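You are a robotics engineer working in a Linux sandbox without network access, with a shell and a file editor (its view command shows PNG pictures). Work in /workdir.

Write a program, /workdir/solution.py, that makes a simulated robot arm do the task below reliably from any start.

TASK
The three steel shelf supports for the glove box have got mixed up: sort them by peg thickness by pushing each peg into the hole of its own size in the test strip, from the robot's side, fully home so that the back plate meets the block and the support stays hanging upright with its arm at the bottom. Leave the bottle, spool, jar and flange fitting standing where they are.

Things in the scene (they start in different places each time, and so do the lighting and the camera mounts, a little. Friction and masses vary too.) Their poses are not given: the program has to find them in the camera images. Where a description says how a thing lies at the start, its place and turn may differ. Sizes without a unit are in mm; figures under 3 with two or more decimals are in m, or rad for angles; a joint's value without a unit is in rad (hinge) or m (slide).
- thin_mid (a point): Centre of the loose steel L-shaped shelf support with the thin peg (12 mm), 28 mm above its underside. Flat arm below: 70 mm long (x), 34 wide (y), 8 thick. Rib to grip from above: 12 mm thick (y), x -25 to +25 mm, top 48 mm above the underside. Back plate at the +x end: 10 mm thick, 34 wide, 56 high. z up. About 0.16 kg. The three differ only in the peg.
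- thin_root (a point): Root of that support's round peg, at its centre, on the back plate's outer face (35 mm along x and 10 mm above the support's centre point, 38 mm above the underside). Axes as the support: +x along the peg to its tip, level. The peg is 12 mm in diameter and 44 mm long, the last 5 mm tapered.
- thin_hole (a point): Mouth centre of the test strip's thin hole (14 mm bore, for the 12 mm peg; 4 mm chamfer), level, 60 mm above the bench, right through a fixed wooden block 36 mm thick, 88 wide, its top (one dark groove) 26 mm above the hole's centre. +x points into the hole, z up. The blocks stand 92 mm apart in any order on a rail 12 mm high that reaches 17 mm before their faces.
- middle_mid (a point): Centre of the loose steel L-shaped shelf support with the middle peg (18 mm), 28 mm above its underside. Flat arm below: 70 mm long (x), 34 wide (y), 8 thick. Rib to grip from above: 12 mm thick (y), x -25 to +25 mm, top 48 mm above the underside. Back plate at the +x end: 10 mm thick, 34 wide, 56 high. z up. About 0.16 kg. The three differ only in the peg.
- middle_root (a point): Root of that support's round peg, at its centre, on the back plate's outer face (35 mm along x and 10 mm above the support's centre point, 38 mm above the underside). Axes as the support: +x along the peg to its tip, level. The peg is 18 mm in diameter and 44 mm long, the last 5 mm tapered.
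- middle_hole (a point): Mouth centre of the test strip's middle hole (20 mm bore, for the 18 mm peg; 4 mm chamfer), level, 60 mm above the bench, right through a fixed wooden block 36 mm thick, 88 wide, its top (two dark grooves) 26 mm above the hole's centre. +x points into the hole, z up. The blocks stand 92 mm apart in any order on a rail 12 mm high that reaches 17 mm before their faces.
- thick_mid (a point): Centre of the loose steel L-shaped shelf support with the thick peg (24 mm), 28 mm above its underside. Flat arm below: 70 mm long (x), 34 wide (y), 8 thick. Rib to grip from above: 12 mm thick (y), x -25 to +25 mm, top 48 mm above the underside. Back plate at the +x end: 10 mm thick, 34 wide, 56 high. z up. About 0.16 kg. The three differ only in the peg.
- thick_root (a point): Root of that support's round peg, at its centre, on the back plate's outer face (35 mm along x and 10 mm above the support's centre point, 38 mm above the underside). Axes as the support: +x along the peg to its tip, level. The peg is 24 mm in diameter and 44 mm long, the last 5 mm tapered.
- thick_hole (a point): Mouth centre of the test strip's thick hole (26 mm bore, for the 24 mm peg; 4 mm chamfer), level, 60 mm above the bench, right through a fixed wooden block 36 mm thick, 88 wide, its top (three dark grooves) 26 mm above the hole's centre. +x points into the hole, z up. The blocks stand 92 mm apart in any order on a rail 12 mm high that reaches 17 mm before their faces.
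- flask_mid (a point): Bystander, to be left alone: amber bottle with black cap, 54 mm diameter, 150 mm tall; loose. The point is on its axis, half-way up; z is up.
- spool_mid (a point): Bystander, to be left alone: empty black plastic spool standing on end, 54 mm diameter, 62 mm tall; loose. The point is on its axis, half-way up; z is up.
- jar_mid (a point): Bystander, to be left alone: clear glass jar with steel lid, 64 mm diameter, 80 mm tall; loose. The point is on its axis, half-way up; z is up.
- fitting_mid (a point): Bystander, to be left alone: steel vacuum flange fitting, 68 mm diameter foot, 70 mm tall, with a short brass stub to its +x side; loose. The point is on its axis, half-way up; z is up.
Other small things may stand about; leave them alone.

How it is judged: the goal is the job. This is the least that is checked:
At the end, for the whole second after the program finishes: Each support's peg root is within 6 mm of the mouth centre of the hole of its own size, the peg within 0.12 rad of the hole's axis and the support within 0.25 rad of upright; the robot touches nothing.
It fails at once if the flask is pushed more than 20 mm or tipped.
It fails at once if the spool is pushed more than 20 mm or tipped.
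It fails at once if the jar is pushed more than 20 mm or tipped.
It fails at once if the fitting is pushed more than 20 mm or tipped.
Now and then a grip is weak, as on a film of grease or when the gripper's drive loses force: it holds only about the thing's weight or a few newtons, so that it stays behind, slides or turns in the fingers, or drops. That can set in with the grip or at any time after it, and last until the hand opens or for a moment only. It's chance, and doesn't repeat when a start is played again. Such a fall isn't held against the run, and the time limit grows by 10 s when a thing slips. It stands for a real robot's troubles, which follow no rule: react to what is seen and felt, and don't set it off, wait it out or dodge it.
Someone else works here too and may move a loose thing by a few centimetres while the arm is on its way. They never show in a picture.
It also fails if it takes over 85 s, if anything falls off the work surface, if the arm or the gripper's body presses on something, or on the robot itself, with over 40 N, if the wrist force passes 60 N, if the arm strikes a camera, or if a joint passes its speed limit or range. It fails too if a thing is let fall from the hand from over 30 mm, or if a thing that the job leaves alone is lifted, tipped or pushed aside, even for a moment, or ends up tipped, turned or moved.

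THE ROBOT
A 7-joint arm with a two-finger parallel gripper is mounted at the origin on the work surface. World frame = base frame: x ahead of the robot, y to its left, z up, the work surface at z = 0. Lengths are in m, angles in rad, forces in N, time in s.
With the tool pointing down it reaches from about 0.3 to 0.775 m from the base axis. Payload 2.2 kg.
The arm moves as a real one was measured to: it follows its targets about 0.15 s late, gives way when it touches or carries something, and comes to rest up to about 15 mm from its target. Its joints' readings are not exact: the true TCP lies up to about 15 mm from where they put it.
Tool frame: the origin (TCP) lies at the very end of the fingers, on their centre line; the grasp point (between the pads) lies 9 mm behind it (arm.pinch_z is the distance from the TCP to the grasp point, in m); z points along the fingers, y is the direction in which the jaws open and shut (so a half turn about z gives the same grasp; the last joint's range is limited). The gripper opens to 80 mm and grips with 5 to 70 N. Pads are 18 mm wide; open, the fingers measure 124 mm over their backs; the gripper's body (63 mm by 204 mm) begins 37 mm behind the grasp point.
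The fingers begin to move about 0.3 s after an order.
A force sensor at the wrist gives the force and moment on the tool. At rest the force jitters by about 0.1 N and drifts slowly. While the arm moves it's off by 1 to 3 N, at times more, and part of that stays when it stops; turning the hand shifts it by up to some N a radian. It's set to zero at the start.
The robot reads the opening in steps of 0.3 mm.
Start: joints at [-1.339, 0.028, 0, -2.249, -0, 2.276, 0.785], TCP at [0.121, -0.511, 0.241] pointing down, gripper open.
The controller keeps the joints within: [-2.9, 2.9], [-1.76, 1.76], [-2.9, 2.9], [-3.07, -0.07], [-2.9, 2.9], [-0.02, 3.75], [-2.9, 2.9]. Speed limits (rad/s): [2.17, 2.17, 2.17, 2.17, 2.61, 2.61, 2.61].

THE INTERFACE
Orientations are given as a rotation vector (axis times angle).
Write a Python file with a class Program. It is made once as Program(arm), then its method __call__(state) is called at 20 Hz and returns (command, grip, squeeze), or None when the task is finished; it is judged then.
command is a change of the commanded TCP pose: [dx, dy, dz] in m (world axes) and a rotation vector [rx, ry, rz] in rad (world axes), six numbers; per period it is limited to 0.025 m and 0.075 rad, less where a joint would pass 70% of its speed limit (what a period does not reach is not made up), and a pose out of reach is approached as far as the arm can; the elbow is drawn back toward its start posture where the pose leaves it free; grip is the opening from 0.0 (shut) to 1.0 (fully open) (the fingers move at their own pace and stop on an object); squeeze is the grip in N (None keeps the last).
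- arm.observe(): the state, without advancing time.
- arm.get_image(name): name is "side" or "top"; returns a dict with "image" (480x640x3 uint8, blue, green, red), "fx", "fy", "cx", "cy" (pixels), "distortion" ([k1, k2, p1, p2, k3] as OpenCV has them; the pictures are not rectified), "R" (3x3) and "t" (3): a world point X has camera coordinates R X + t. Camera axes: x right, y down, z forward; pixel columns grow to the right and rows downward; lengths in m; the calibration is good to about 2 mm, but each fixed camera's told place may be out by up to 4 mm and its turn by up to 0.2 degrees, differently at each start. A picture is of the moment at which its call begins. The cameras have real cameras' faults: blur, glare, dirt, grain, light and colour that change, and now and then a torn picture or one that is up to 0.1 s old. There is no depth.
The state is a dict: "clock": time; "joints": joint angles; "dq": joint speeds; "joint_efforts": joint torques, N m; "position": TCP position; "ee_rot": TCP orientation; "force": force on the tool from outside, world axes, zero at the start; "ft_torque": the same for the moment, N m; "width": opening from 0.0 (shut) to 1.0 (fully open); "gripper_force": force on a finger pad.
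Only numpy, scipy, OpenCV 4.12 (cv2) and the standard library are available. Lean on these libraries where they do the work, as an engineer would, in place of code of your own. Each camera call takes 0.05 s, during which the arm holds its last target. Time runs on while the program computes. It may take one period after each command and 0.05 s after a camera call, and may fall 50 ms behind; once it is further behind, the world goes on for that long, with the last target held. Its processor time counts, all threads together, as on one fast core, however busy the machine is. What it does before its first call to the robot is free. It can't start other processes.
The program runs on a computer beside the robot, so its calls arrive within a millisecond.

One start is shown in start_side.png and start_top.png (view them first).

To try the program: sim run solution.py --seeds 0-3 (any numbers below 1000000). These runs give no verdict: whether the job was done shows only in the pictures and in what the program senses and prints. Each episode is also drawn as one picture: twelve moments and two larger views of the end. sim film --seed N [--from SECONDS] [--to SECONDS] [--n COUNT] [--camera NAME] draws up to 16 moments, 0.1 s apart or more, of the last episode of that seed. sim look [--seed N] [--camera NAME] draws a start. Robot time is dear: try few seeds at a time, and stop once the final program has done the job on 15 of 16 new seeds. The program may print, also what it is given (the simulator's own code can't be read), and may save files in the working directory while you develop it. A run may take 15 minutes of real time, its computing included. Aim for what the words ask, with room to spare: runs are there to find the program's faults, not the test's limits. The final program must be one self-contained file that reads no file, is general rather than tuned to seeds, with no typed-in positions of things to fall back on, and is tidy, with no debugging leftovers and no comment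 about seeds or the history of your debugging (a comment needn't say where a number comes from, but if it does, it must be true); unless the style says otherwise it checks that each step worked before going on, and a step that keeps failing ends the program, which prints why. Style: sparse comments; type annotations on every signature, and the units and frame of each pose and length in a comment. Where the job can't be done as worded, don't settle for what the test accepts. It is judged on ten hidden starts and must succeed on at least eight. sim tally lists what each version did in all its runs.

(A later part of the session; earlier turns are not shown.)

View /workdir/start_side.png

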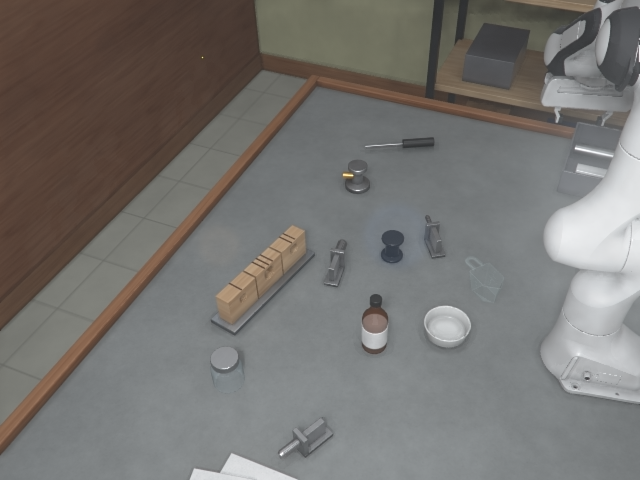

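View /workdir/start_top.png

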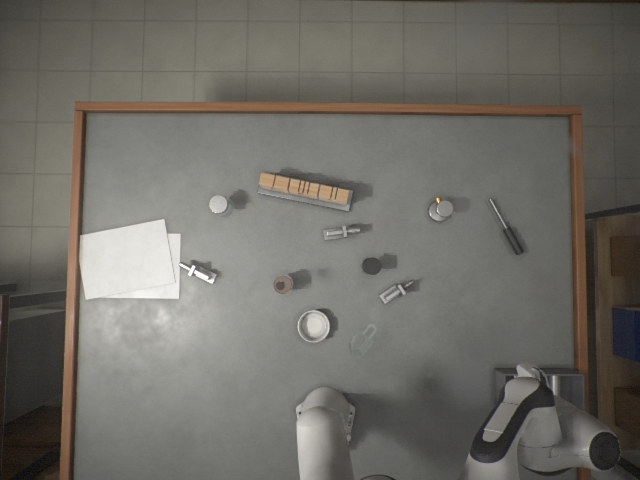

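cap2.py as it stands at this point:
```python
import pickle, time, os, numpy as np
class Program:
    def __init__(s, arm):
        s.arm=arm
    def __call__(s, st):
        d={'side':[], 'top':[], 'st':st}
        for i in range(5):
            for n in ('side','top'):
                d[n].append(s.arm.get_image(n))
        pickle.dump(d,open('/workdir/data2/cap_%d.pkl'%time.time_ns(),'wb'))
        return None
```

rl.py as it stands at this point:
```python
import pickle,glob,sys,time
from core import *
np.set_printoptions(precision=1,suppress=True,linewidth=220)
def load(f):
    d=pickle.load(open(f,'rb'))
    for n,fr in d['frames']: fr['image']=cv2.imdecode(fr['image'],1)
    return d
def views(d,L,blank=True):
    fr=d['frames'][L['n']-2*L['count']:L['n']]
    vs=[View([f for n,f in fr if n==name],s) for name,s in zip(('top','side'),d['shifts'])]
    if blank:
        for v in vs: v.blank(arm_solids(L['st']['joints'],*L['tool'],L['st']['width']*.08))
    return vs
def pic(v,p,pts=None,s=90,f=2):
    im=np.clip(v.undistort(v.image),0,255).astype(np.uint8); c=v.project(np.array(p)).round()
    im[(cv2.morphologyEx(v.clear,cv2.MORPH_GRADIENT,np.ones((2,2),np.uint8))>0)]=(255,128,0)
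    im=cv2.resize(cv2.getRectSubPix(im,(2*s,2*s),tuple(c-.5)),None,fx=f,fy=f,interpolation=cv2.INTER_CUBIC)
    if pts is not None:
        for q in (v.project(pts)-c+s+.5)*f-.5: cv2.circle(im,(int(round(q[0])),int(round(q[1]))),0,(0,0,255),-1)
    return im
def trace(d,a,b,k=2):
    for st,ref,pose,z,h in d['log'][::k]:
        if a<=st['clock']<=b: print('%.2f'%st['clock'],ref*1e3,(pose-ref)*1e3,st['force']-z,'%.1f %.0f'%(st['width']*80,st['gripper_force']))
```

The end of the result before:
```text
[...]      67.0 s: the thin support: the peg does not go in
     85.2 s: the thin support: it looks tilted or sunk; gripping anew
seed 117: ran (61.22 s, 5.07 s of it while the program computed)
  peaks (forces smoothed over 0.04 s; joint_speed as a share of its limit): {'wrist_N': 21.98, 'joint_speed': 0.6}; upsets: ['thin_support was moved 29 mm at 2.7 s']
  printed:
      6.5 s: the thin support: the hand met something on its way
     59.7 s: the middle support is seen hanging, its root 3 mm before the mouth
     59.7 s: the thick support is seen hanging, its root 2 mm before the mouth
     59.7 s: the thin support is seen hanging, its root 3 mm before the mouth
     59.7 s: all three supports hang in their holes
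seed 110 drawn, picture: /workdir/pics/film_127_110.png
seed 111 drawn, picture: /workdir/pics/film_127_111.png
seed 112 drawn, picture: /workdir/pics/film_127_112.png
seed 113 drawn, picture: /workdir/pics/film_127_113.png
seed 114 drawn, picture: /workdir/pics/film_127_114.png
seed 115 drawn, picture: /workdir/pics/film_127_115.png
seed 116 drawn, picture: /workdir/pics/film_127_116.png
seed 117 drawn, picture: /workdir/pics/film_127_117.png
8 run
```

```bash
cd /workdir && cp pics/film_127_116.png pics/b.png; sim film --seed 117 --from 2.4 --to 8.4 --n 16 --camera side; mv data2/cap_* old/; sim run cap2.py --seeds 110 | head -1; sim run cap2.py --seeds 116 | head -1; sim run cap2.py --seeds 117 | head -1; cat > s10.py <<'E'
from rl import *
F=sorted(glob.glob('data2/cap*')); ims=[]
for f in F:
    d=pickle.load(open(f,'rb')); vs=[View(d[n][:3],np.zeros(3)) for n in('top','side')]
    ims.append(np.vstack([d[n][0]['image'] for n in('top','side')]))
    r=rough_strip(vs); P=[far_edge(v,r) for v in vs]; print('rough',r*1e3,np.array(P)*1e3)
    o,P=read_grooves(vs,P); print(o,P*1e3)
    for steps in ([0.0015, 0.001, 0, 0.025], [0.001, 0.001, 0, 0.006]):
        P,S=zip(*(fit([v], strip_model, p, steps) for v, p in zip(vs, P))); o,P=read_grooves(vs,P); print(o,P.ravel()*1e3,S)
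    try:
        sc=Scene(vs); print(sc.odds,[(t.name,t.place*1e3,round(t.score,2)) for t in sc.others(None)])
    except Setback as e: print(e)
cv2.imwrite('pics/a.png',np.hstack(ims))
E
python3 s10.py
```

View /workdir/pics/a.png

View /workdir/pics/b.png

```text
picture: /workdir/pics/part_1_117.png
seed 110: ran (1.8 s)
seed 116: ran (1.8 s)
seed 117: ran (1.8 s)
rough [676.   4.   0.   0.] [[679.   4.   0.   0.]
 [691.   4.   0.   0.]]
(2, 0, 1) [[679.   5.   0.   0.]
 [691.  -8.   0.   0.]]
(2, 0, 1) [676.8   5.5   0.    6.3 694.8  -8.    0.    0. ] (0.4317253410042106, 0.4138500873859112)
(2, 0, 1) [676.8   5.5   0.    6.3 694.7  -7.7   0.   -1.5] (0.43171880152318387, 0.4150840685917781)
the cameras do not agree on the test strip
rough [628.4 -77.6   0.  200. ] [[630.3 -77.2   0.  200. ]
 [634.2 -76.4   0.  200. ]]
(2, 1, 0) [[629.7 -74.2   0.  200. ]
 [634.8 -79.3   0.  200. ]]
(2, 1, 0) [632.5 -74.    0.  175.  635.6 -78.8   0.  181.3] (0.3744228907993862, 0.4058999648460975)
(2, 1, 0) [632.5 -73.2   0.  178.  635.4 -78.5   0.  182.8] (0.3753187997000558, 0.40694236755371094)
{(0, 1, 2): np.float64(14.659743496356532), (0, 2, 1): np.float64(24.256496969750152), (1, 0, 2): np.float64(11.106955268872358), (1, 2, 0): np.float64(25.111663093078338), (2, 0, 1): np.float64(13.152344643675798), (2, 1, 0): np.float64(17.560298994488157)} [('strip', array([634. , -75.9,   0. , 180.4]), 0.38), ('spool', array([ 442., -163.,    0.,    0.]), 0.59), ('bottle', array([440.5, 144.5,   0. ,   0. ]), 0.43), ('fitting', array([626.5, 365.5,   0. ,   0. ]), 0.47), ('jar', array([ 653.5, -285.5,    0. ,    0. ]), 0.38), ('support', array([ 506. ,  248. ,    0. , 3544.3]), 0.39), ('support', array([ 537. ,  -72. ,    0. , 4097.9]), 0.36), ('support', array([ 563.5, -251. ,    0. , 4974.2]), 0.33)]
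rough [652.1 -54.6   0.  -80. ] [[659.  -55.1   0.  -80. ]
 [655.  -54.8   0.  -80. ]]
(0, 1, 2) [[659.  -55.1   0.  -80. ]
 [655.  -55.8   0.  -80. ]]
(0, 1, 2) [656.7 -55.9   0.  -61.2 654.9 -56.8   0.  -55. ] (0.36169904238217837, 0.40815074627216047)
(0, 1, 2) [656.7 -55.9   0.  -58.2 654.8 -55.8   0.  -56.5] (0.36371265758167615, 0.40929218438955456)
{(0, 1, 2): np.float64(26.465964068161945), (0, 2, 1): np.float64(32.29736453884591), (1, 0, 2): np.float64(23.331425957762015), (1, 2, 0): np.float64(36.056874033754376), (2, 0, 1): np.float64(25.46413744286789), (2, 1, 0): np.float64(32.35818504817628)} [('strip', array([655.7, -55.8,   0. , -57.4]), 0.36), ('spool', array([ 440., -115.,    0.,    0.]), 0.66), ('bottle', array([427.5, 155. ,   0. ,   0. ]), 0.58), ('fitting', array([ 701.5, -282.5,    0. ,    0. ]), 0.34), ('jar', array([693.5, 287.5,   0. ,   0. ]), 0.4), ('support', array([ 565. ,  323.5,    0. , 3433.4]), 0.43), ('support', array([ 415.5, -365.5,    0. , 2808.9]), 0.4), ('support', array([470.5,  58. ,   0. , 191.8]), 0.37)]
```

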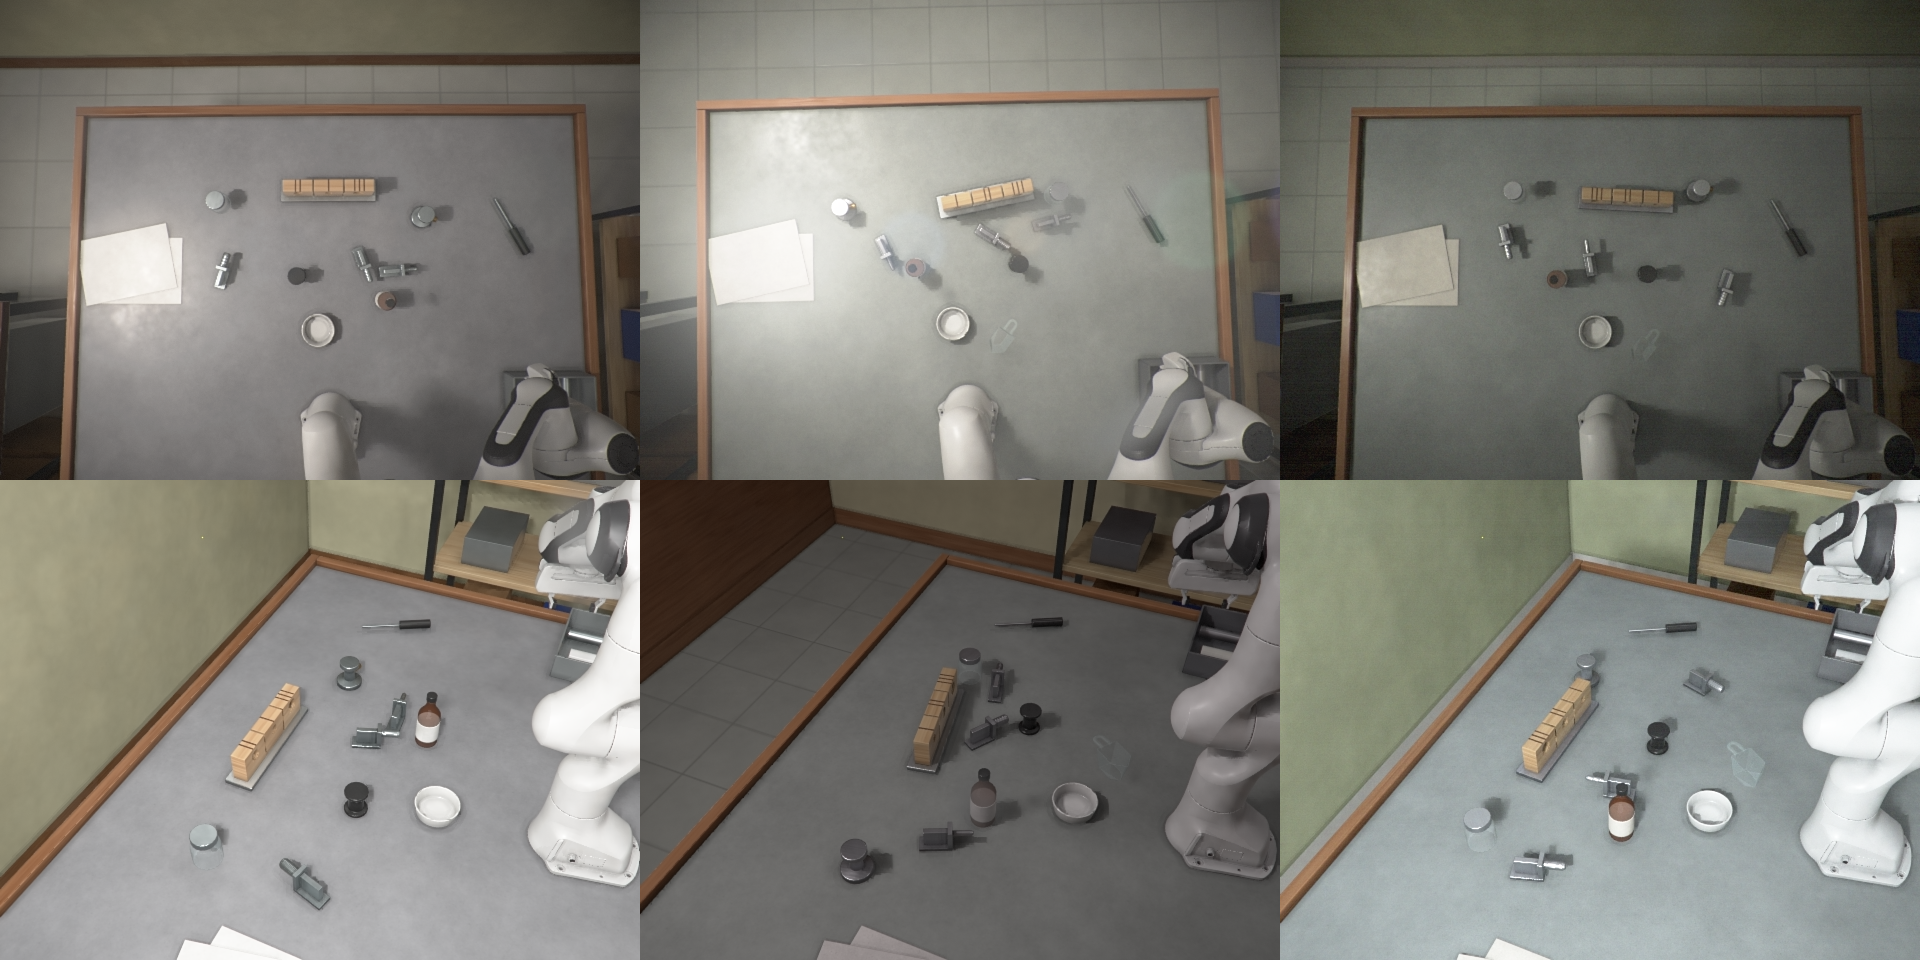

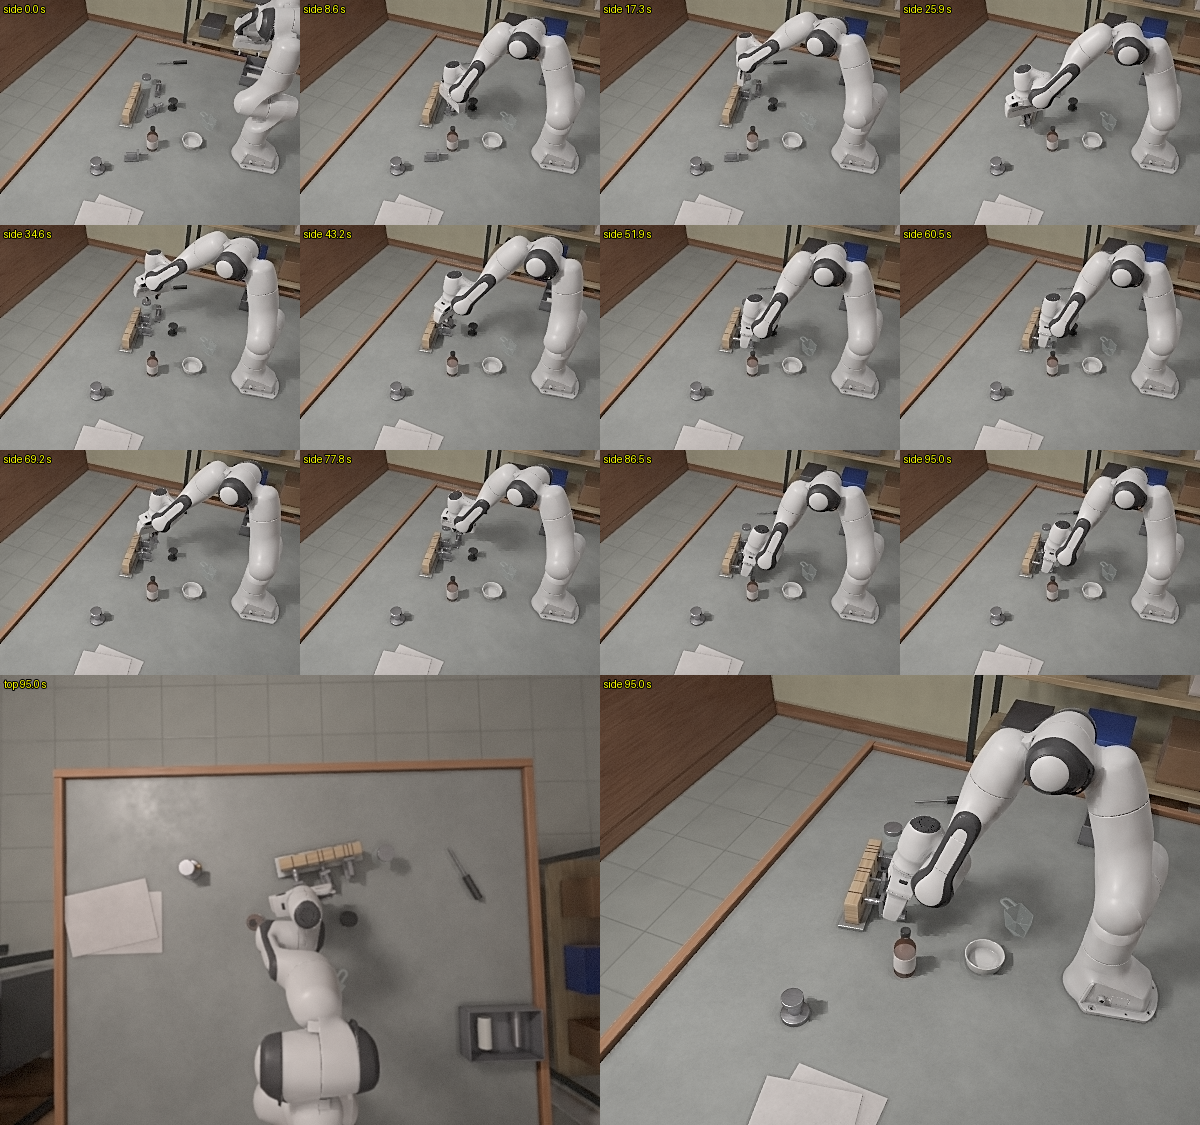

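View /workdir/pics/part_1_117.png

```bash
cd /workdir && mv runs/*.pkl old/; cat > stop.py <<'E'

Dev = Program
class Program(Dev):
    def __call__(s, st):
        if st['clock']>12: s.steps=iter(())
        return super().__call__(st)
E
cat dev.py stop.py > devstop.py; sim run devstop.py --seeds 117 | grep -v drawn; cat v5.py; python3 v5.py runs/*.pkl
```

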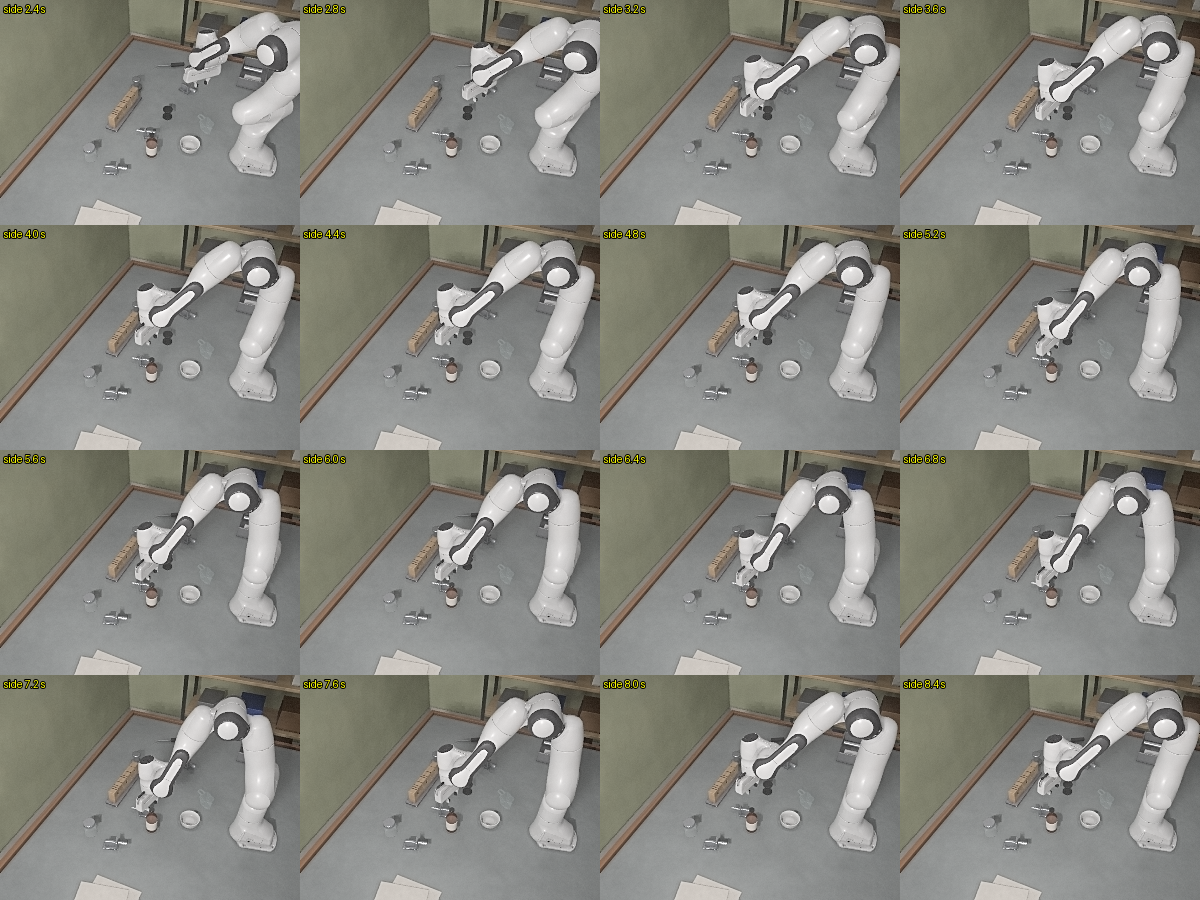

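```text
seed 117: ran (14.94 s, 3.89 s of it while the program computed)
  peaks (forces smoothed over 0.04 s; joint_speed as a share of its limit): {'wrist_N': 22.01, 'joint_speed': 0.34}; upsets: ['thin_support was moved 29 mm at 2.9 s']
  printed:
      0.2 s: strip [655.7 -55.8   0.  -56.5] holes (0, 1, 2) margin 3.9 1:[ 565.   323.5    0.  3433.4] 2:[ 416.  -365.5    0.  2818.9] 0:[470.5  58.    0.  181.8]
      0.2 s: pick 0 gap 17 grip [ -7.  34. 130.   0.] twist -0.45
      6.9 s: the thin support: the hand met something on its way
      9.1 s:   sides [(0, 0.21), (1, 0.19), (-1, 0.24)]
      9.1 s:   found [489.8  59.5   0.  433.6] 0.21 was 0.37; hung 29.0 0.06
     11.8 s:   sides [(0, 0.27), (1, 0.2), (-1, 0.21)]
     11.8 s:   found [486.5  85.    0.  130.9] 0.27 was 0.37; hung 28.0 0.04
     11.8 s: pick 0 gap 16 grip [  0.  34. 130.   0.] twist -0.15
    /workdir/runs/r25752489.pkl weak [] [ 1.6  3.4  2.2 -7.4 -1.4 -1.2 -0.  -0.   3.9] dq [31.5 31.7 24.2 33.6 15.1 22.4 33. ]
1 run
from rl import *
rows=[]
for f in sys.argv[1:]:
    d=load(f);row=[]
    LL=[(a,b) for a,b in zip(d['looks'],d['looks'][1:]) if a['tag']=='pick']
    for L,N in LL[:2]+LL[6:8]:
        pl=N['places'][5+L['sup']]; print(f,'%.1f'%L['st']['clock'],L['places'][5+L['sup']]*1e3,pl*1e3)
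        for v in views(d,L): row.append(pic(v,to_world(pl,np.array([.02,0,.03])),to_world(pl,v.edges(support_model,pl[:3],turn(pl[3]))[0]),60,2))
    row+=[row[0]*0]*8;rows.append(np.hstack(row[:8]))
cv2.imwrite('pics/a.png',np.vstack(rows))
runs/r25752489.pkl 4.3 [470.5  58.    0.  181.8] [470.5  58.    0.  181.8]
runs/r25752489.pkl 5.7 [470.5  58.    0.  181.8] [470.5  58.    0.  181.8]
```

```bash
cd /workdir && cat > s11.py <<'E'
from rl import *
d=load(glob.glob('runs/*.pkl')[0]); cols=[]
sc=Scene([View([x for n,x in d['frames'][:6] if n==name],np.zeros(3)) for name in('top','side')])
for L in d['looks'][:4]:
    th=sc.supports[L['sup']]; vs=views(d,L)
    p,s=fit(vs,th.model,th.place,[.001,.001,0,.015],2)
    se=Search(vs,th.place[:2]-.066,th.place[:2]+.066)
    F=se.find(th.model,th.place[3]+.13*np.arange(-5,6),sc.others(th),6)
    true=fit(vs,th.model,np.array([.4865,.085,0,.131]),[.001,.001,0,.015],2)
    print('share %.2f here %.2f of %.2f'%(share_in_sight(vs,th),s,th.score),[(q*1e3,round(v,2)) for q,v in F],'true',true[0]*1e3,'%.2f'%true[1])
    cols.append(np.vstack([pic(v,th.place[:3]+[0,0,.03],to_world(th.place,v.edges(th.model,th.place[:3],turn(th.place[3]))[0]),110,2) for v in vs]))
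cv2.imwrite('pics/a.png',np.hstack(cols))
E
python3 s11.py
```

View /workdir/pics/a.png

```text
share 1.00 here 0.12 of 0.37 [(array([441.5, 105.5,   0. , 511.8]), 0.18), (array([ 433.5,  117.5,    0. , -478.2]), 0.16), (array([488. ,  71. ,   0. , 201.8]), 0.16), (array([516. ,  87. ,   0. ,  61.8]), 0.1), (array([491. ,  39. ,   0. ,  -8.2]), 0.1), (array([518. ,  44. ,   0. , 111.8]), 0.07)] true [484.   83.5   0.  131. ] 0.16
share 0.85 here 0.13 of 0.37 [(array([493.5,  35.5,   0. , 121.8]), 0.23), (array([484.5,  64.5,   0. , 351.8]), 0.19), (array([441. , 105.5,   0. , 491.8]), 0.18), (array([ 433.5,  117.5,    0. , -478.2]), 0.17), (array([517.5,  44. ,   0. , 101.8]), 0.13), (array([515.5,  85.5,   0. ,  41.8]), 0.12)] true [484.   83.5   0.  131. ] 0.14
share 1.00 here 0.11 of 0.37 [(array([485. ,  68. ,   0. , 281.8]), 0.18), (array([ 433.5,  116.5,    0. , -458.2]), 0.17), (array([493. ,  36. ,   0. , 111.8]), 0.15), (array([ 483. ,   91.5,    0. , -388.2]), 0.12), (array([520.5,  41. ,   0. , 211.8]), 0.07), (array([ 508.5,   83.5,    0. , -118.2]), 0.07)] true [486.5  84.5   0.  131. ] 0.21
share 1.00 here 0.06 of 0.37 [(array([486.5,  85. ,   0. , 131.8]), 0.27), (array([491. ,  60.5,   0. , 481.8]), 0.16), (array([496. ,  35.5,   0. , 151.8]), 0.12), (array([ 431. ,  117. ,    0. , -268.2]), 0.12), (array([ 490.5,  105.5,    0. , -218.2]), 0.09), (array([440. ,  57.5,   0. , 181.8]), 0.08)] true [486.5  85.    0.  131. ] 0.27
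```

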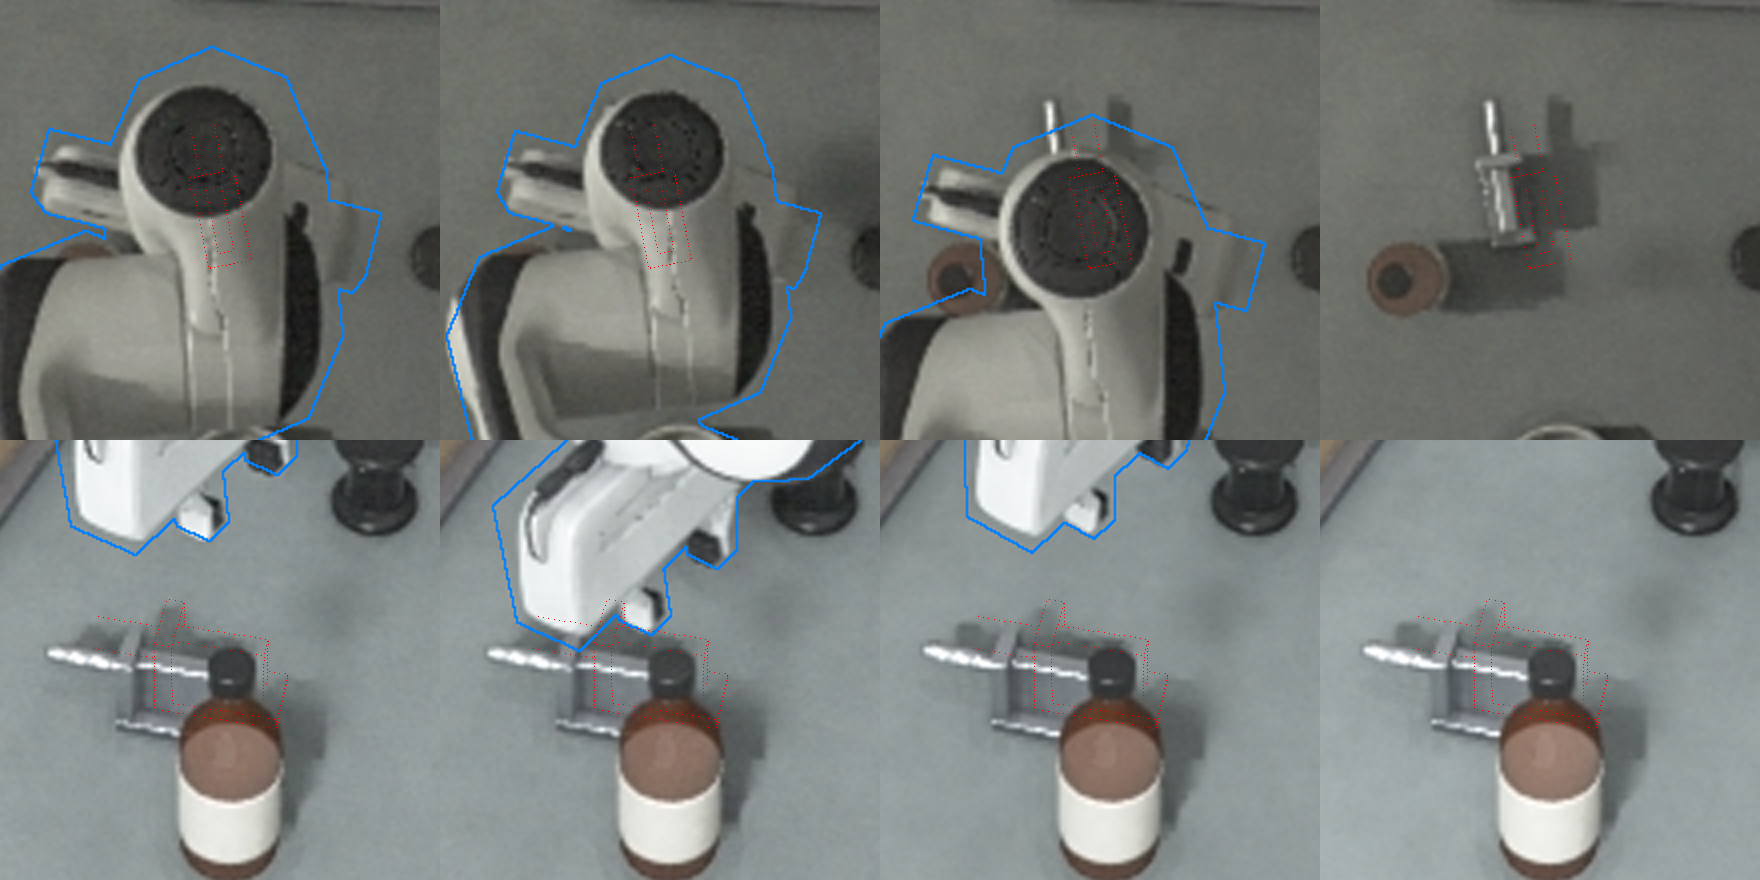

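```bash
cd /workdir && cat > s12.py <<'E'
from rl import *
from multiprocessing import Pool
def one(f):
    d=load(f); out=[]
    try: sc=Scene([View([x for n,x in d['frames'][:6] if n==name],np.zeros(3)) for name in('top','side')])
    except Setback: return out
    for L in d['looks']:
        if L['tag']!='pick' or L['pose'][2]<.15: continue
        for t,p in zip(sc.others(None),L['places']): t.place=p
        th=sc.supports[L['sup']]; th.score=d['scores'][5+L['sup']]
        if th.place[2]>0 or abs(L['pose'][4])>.28: continue
        vs=views(d,L); p,s=fit(vs,th.model,th.place,[.001,.001,0,.015],2); b=(th.place,0)
        if s<.85*th.score: b=Search(vs,th.place[:2]-.066,th.place[:2]+.066).find(th.model,th.place[3]+.13*np.arange(-5,6),sc.others(th),3)[0]
        out.append((round(s/th.score,2),round(b[1]/th.score,2),round(share_in_sight(vs,th),2),round(1e3*np.linalg.norm(b[0][:2]-th.place[:2])),f[-12:],round(L['st']['clock'],1)))
    return out
F=[f for f in glob.glob('old/r2[2-5]*.pkl')+glob.glob('runs/*.pkl') if f[-12:]>'22500000']
R=sorted(sum(Pool(4).map(one,F),[])); print(len(R))
for r in R:
    if r[0]<.75: print(*r)
E
python3 s12.py
```

```text
120
-0.12 1.16 1.0 31 22598407.pkl 4.7
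0.06 0.93 1.0 35 23105901.pkl 4.9
0.09 0.73 1.0 32 23181367.pkl 4.9
0.09 0.95 1.0 28 24317671.pkl 5.9
0.1 0.95 1.0 28 24143197.pkl 4.5
0.14 0.94 1.0 26 23343912.pkl 5.6
0.17 1.07 1.0 27 24952474.pkl 4.6
0.18 1.07 1.0 27 25290978.pkl 4.3
0.28 1.07 1.0 29 24934247.pkl 4.3
0.31 0.43 1.0 70 25752489.pkl 4.3
0.31 0.9 1.0 26 23956520.pkl 4.5
0.31 1.1 0.92 23 23369822.pkl 5.5
0.38 0.76 1.0 8 23770884.pkl 5.6
0.49 0.84 1.0 20 25274011.pkl 3.4
0.49 0.92 1.0 15 23349745.pkl 4.1
0.61 1.0 1.0 17 25286037.pkl 3.6
0.63 1.02 1.0 17 22870450.pkl 4.3
0.65 0.55 1.0 1 23545910.pkl 16.4
0.65 0.55 1.0 61 23461535.pkl 36.3
0.72 0.72 0.96 1 23181367.pkl 20.4
0.73 0.73 1.0 1 23944171.pkl 5.5
0.74 0.74 1.0 1 24934247.pkl 48.7
```

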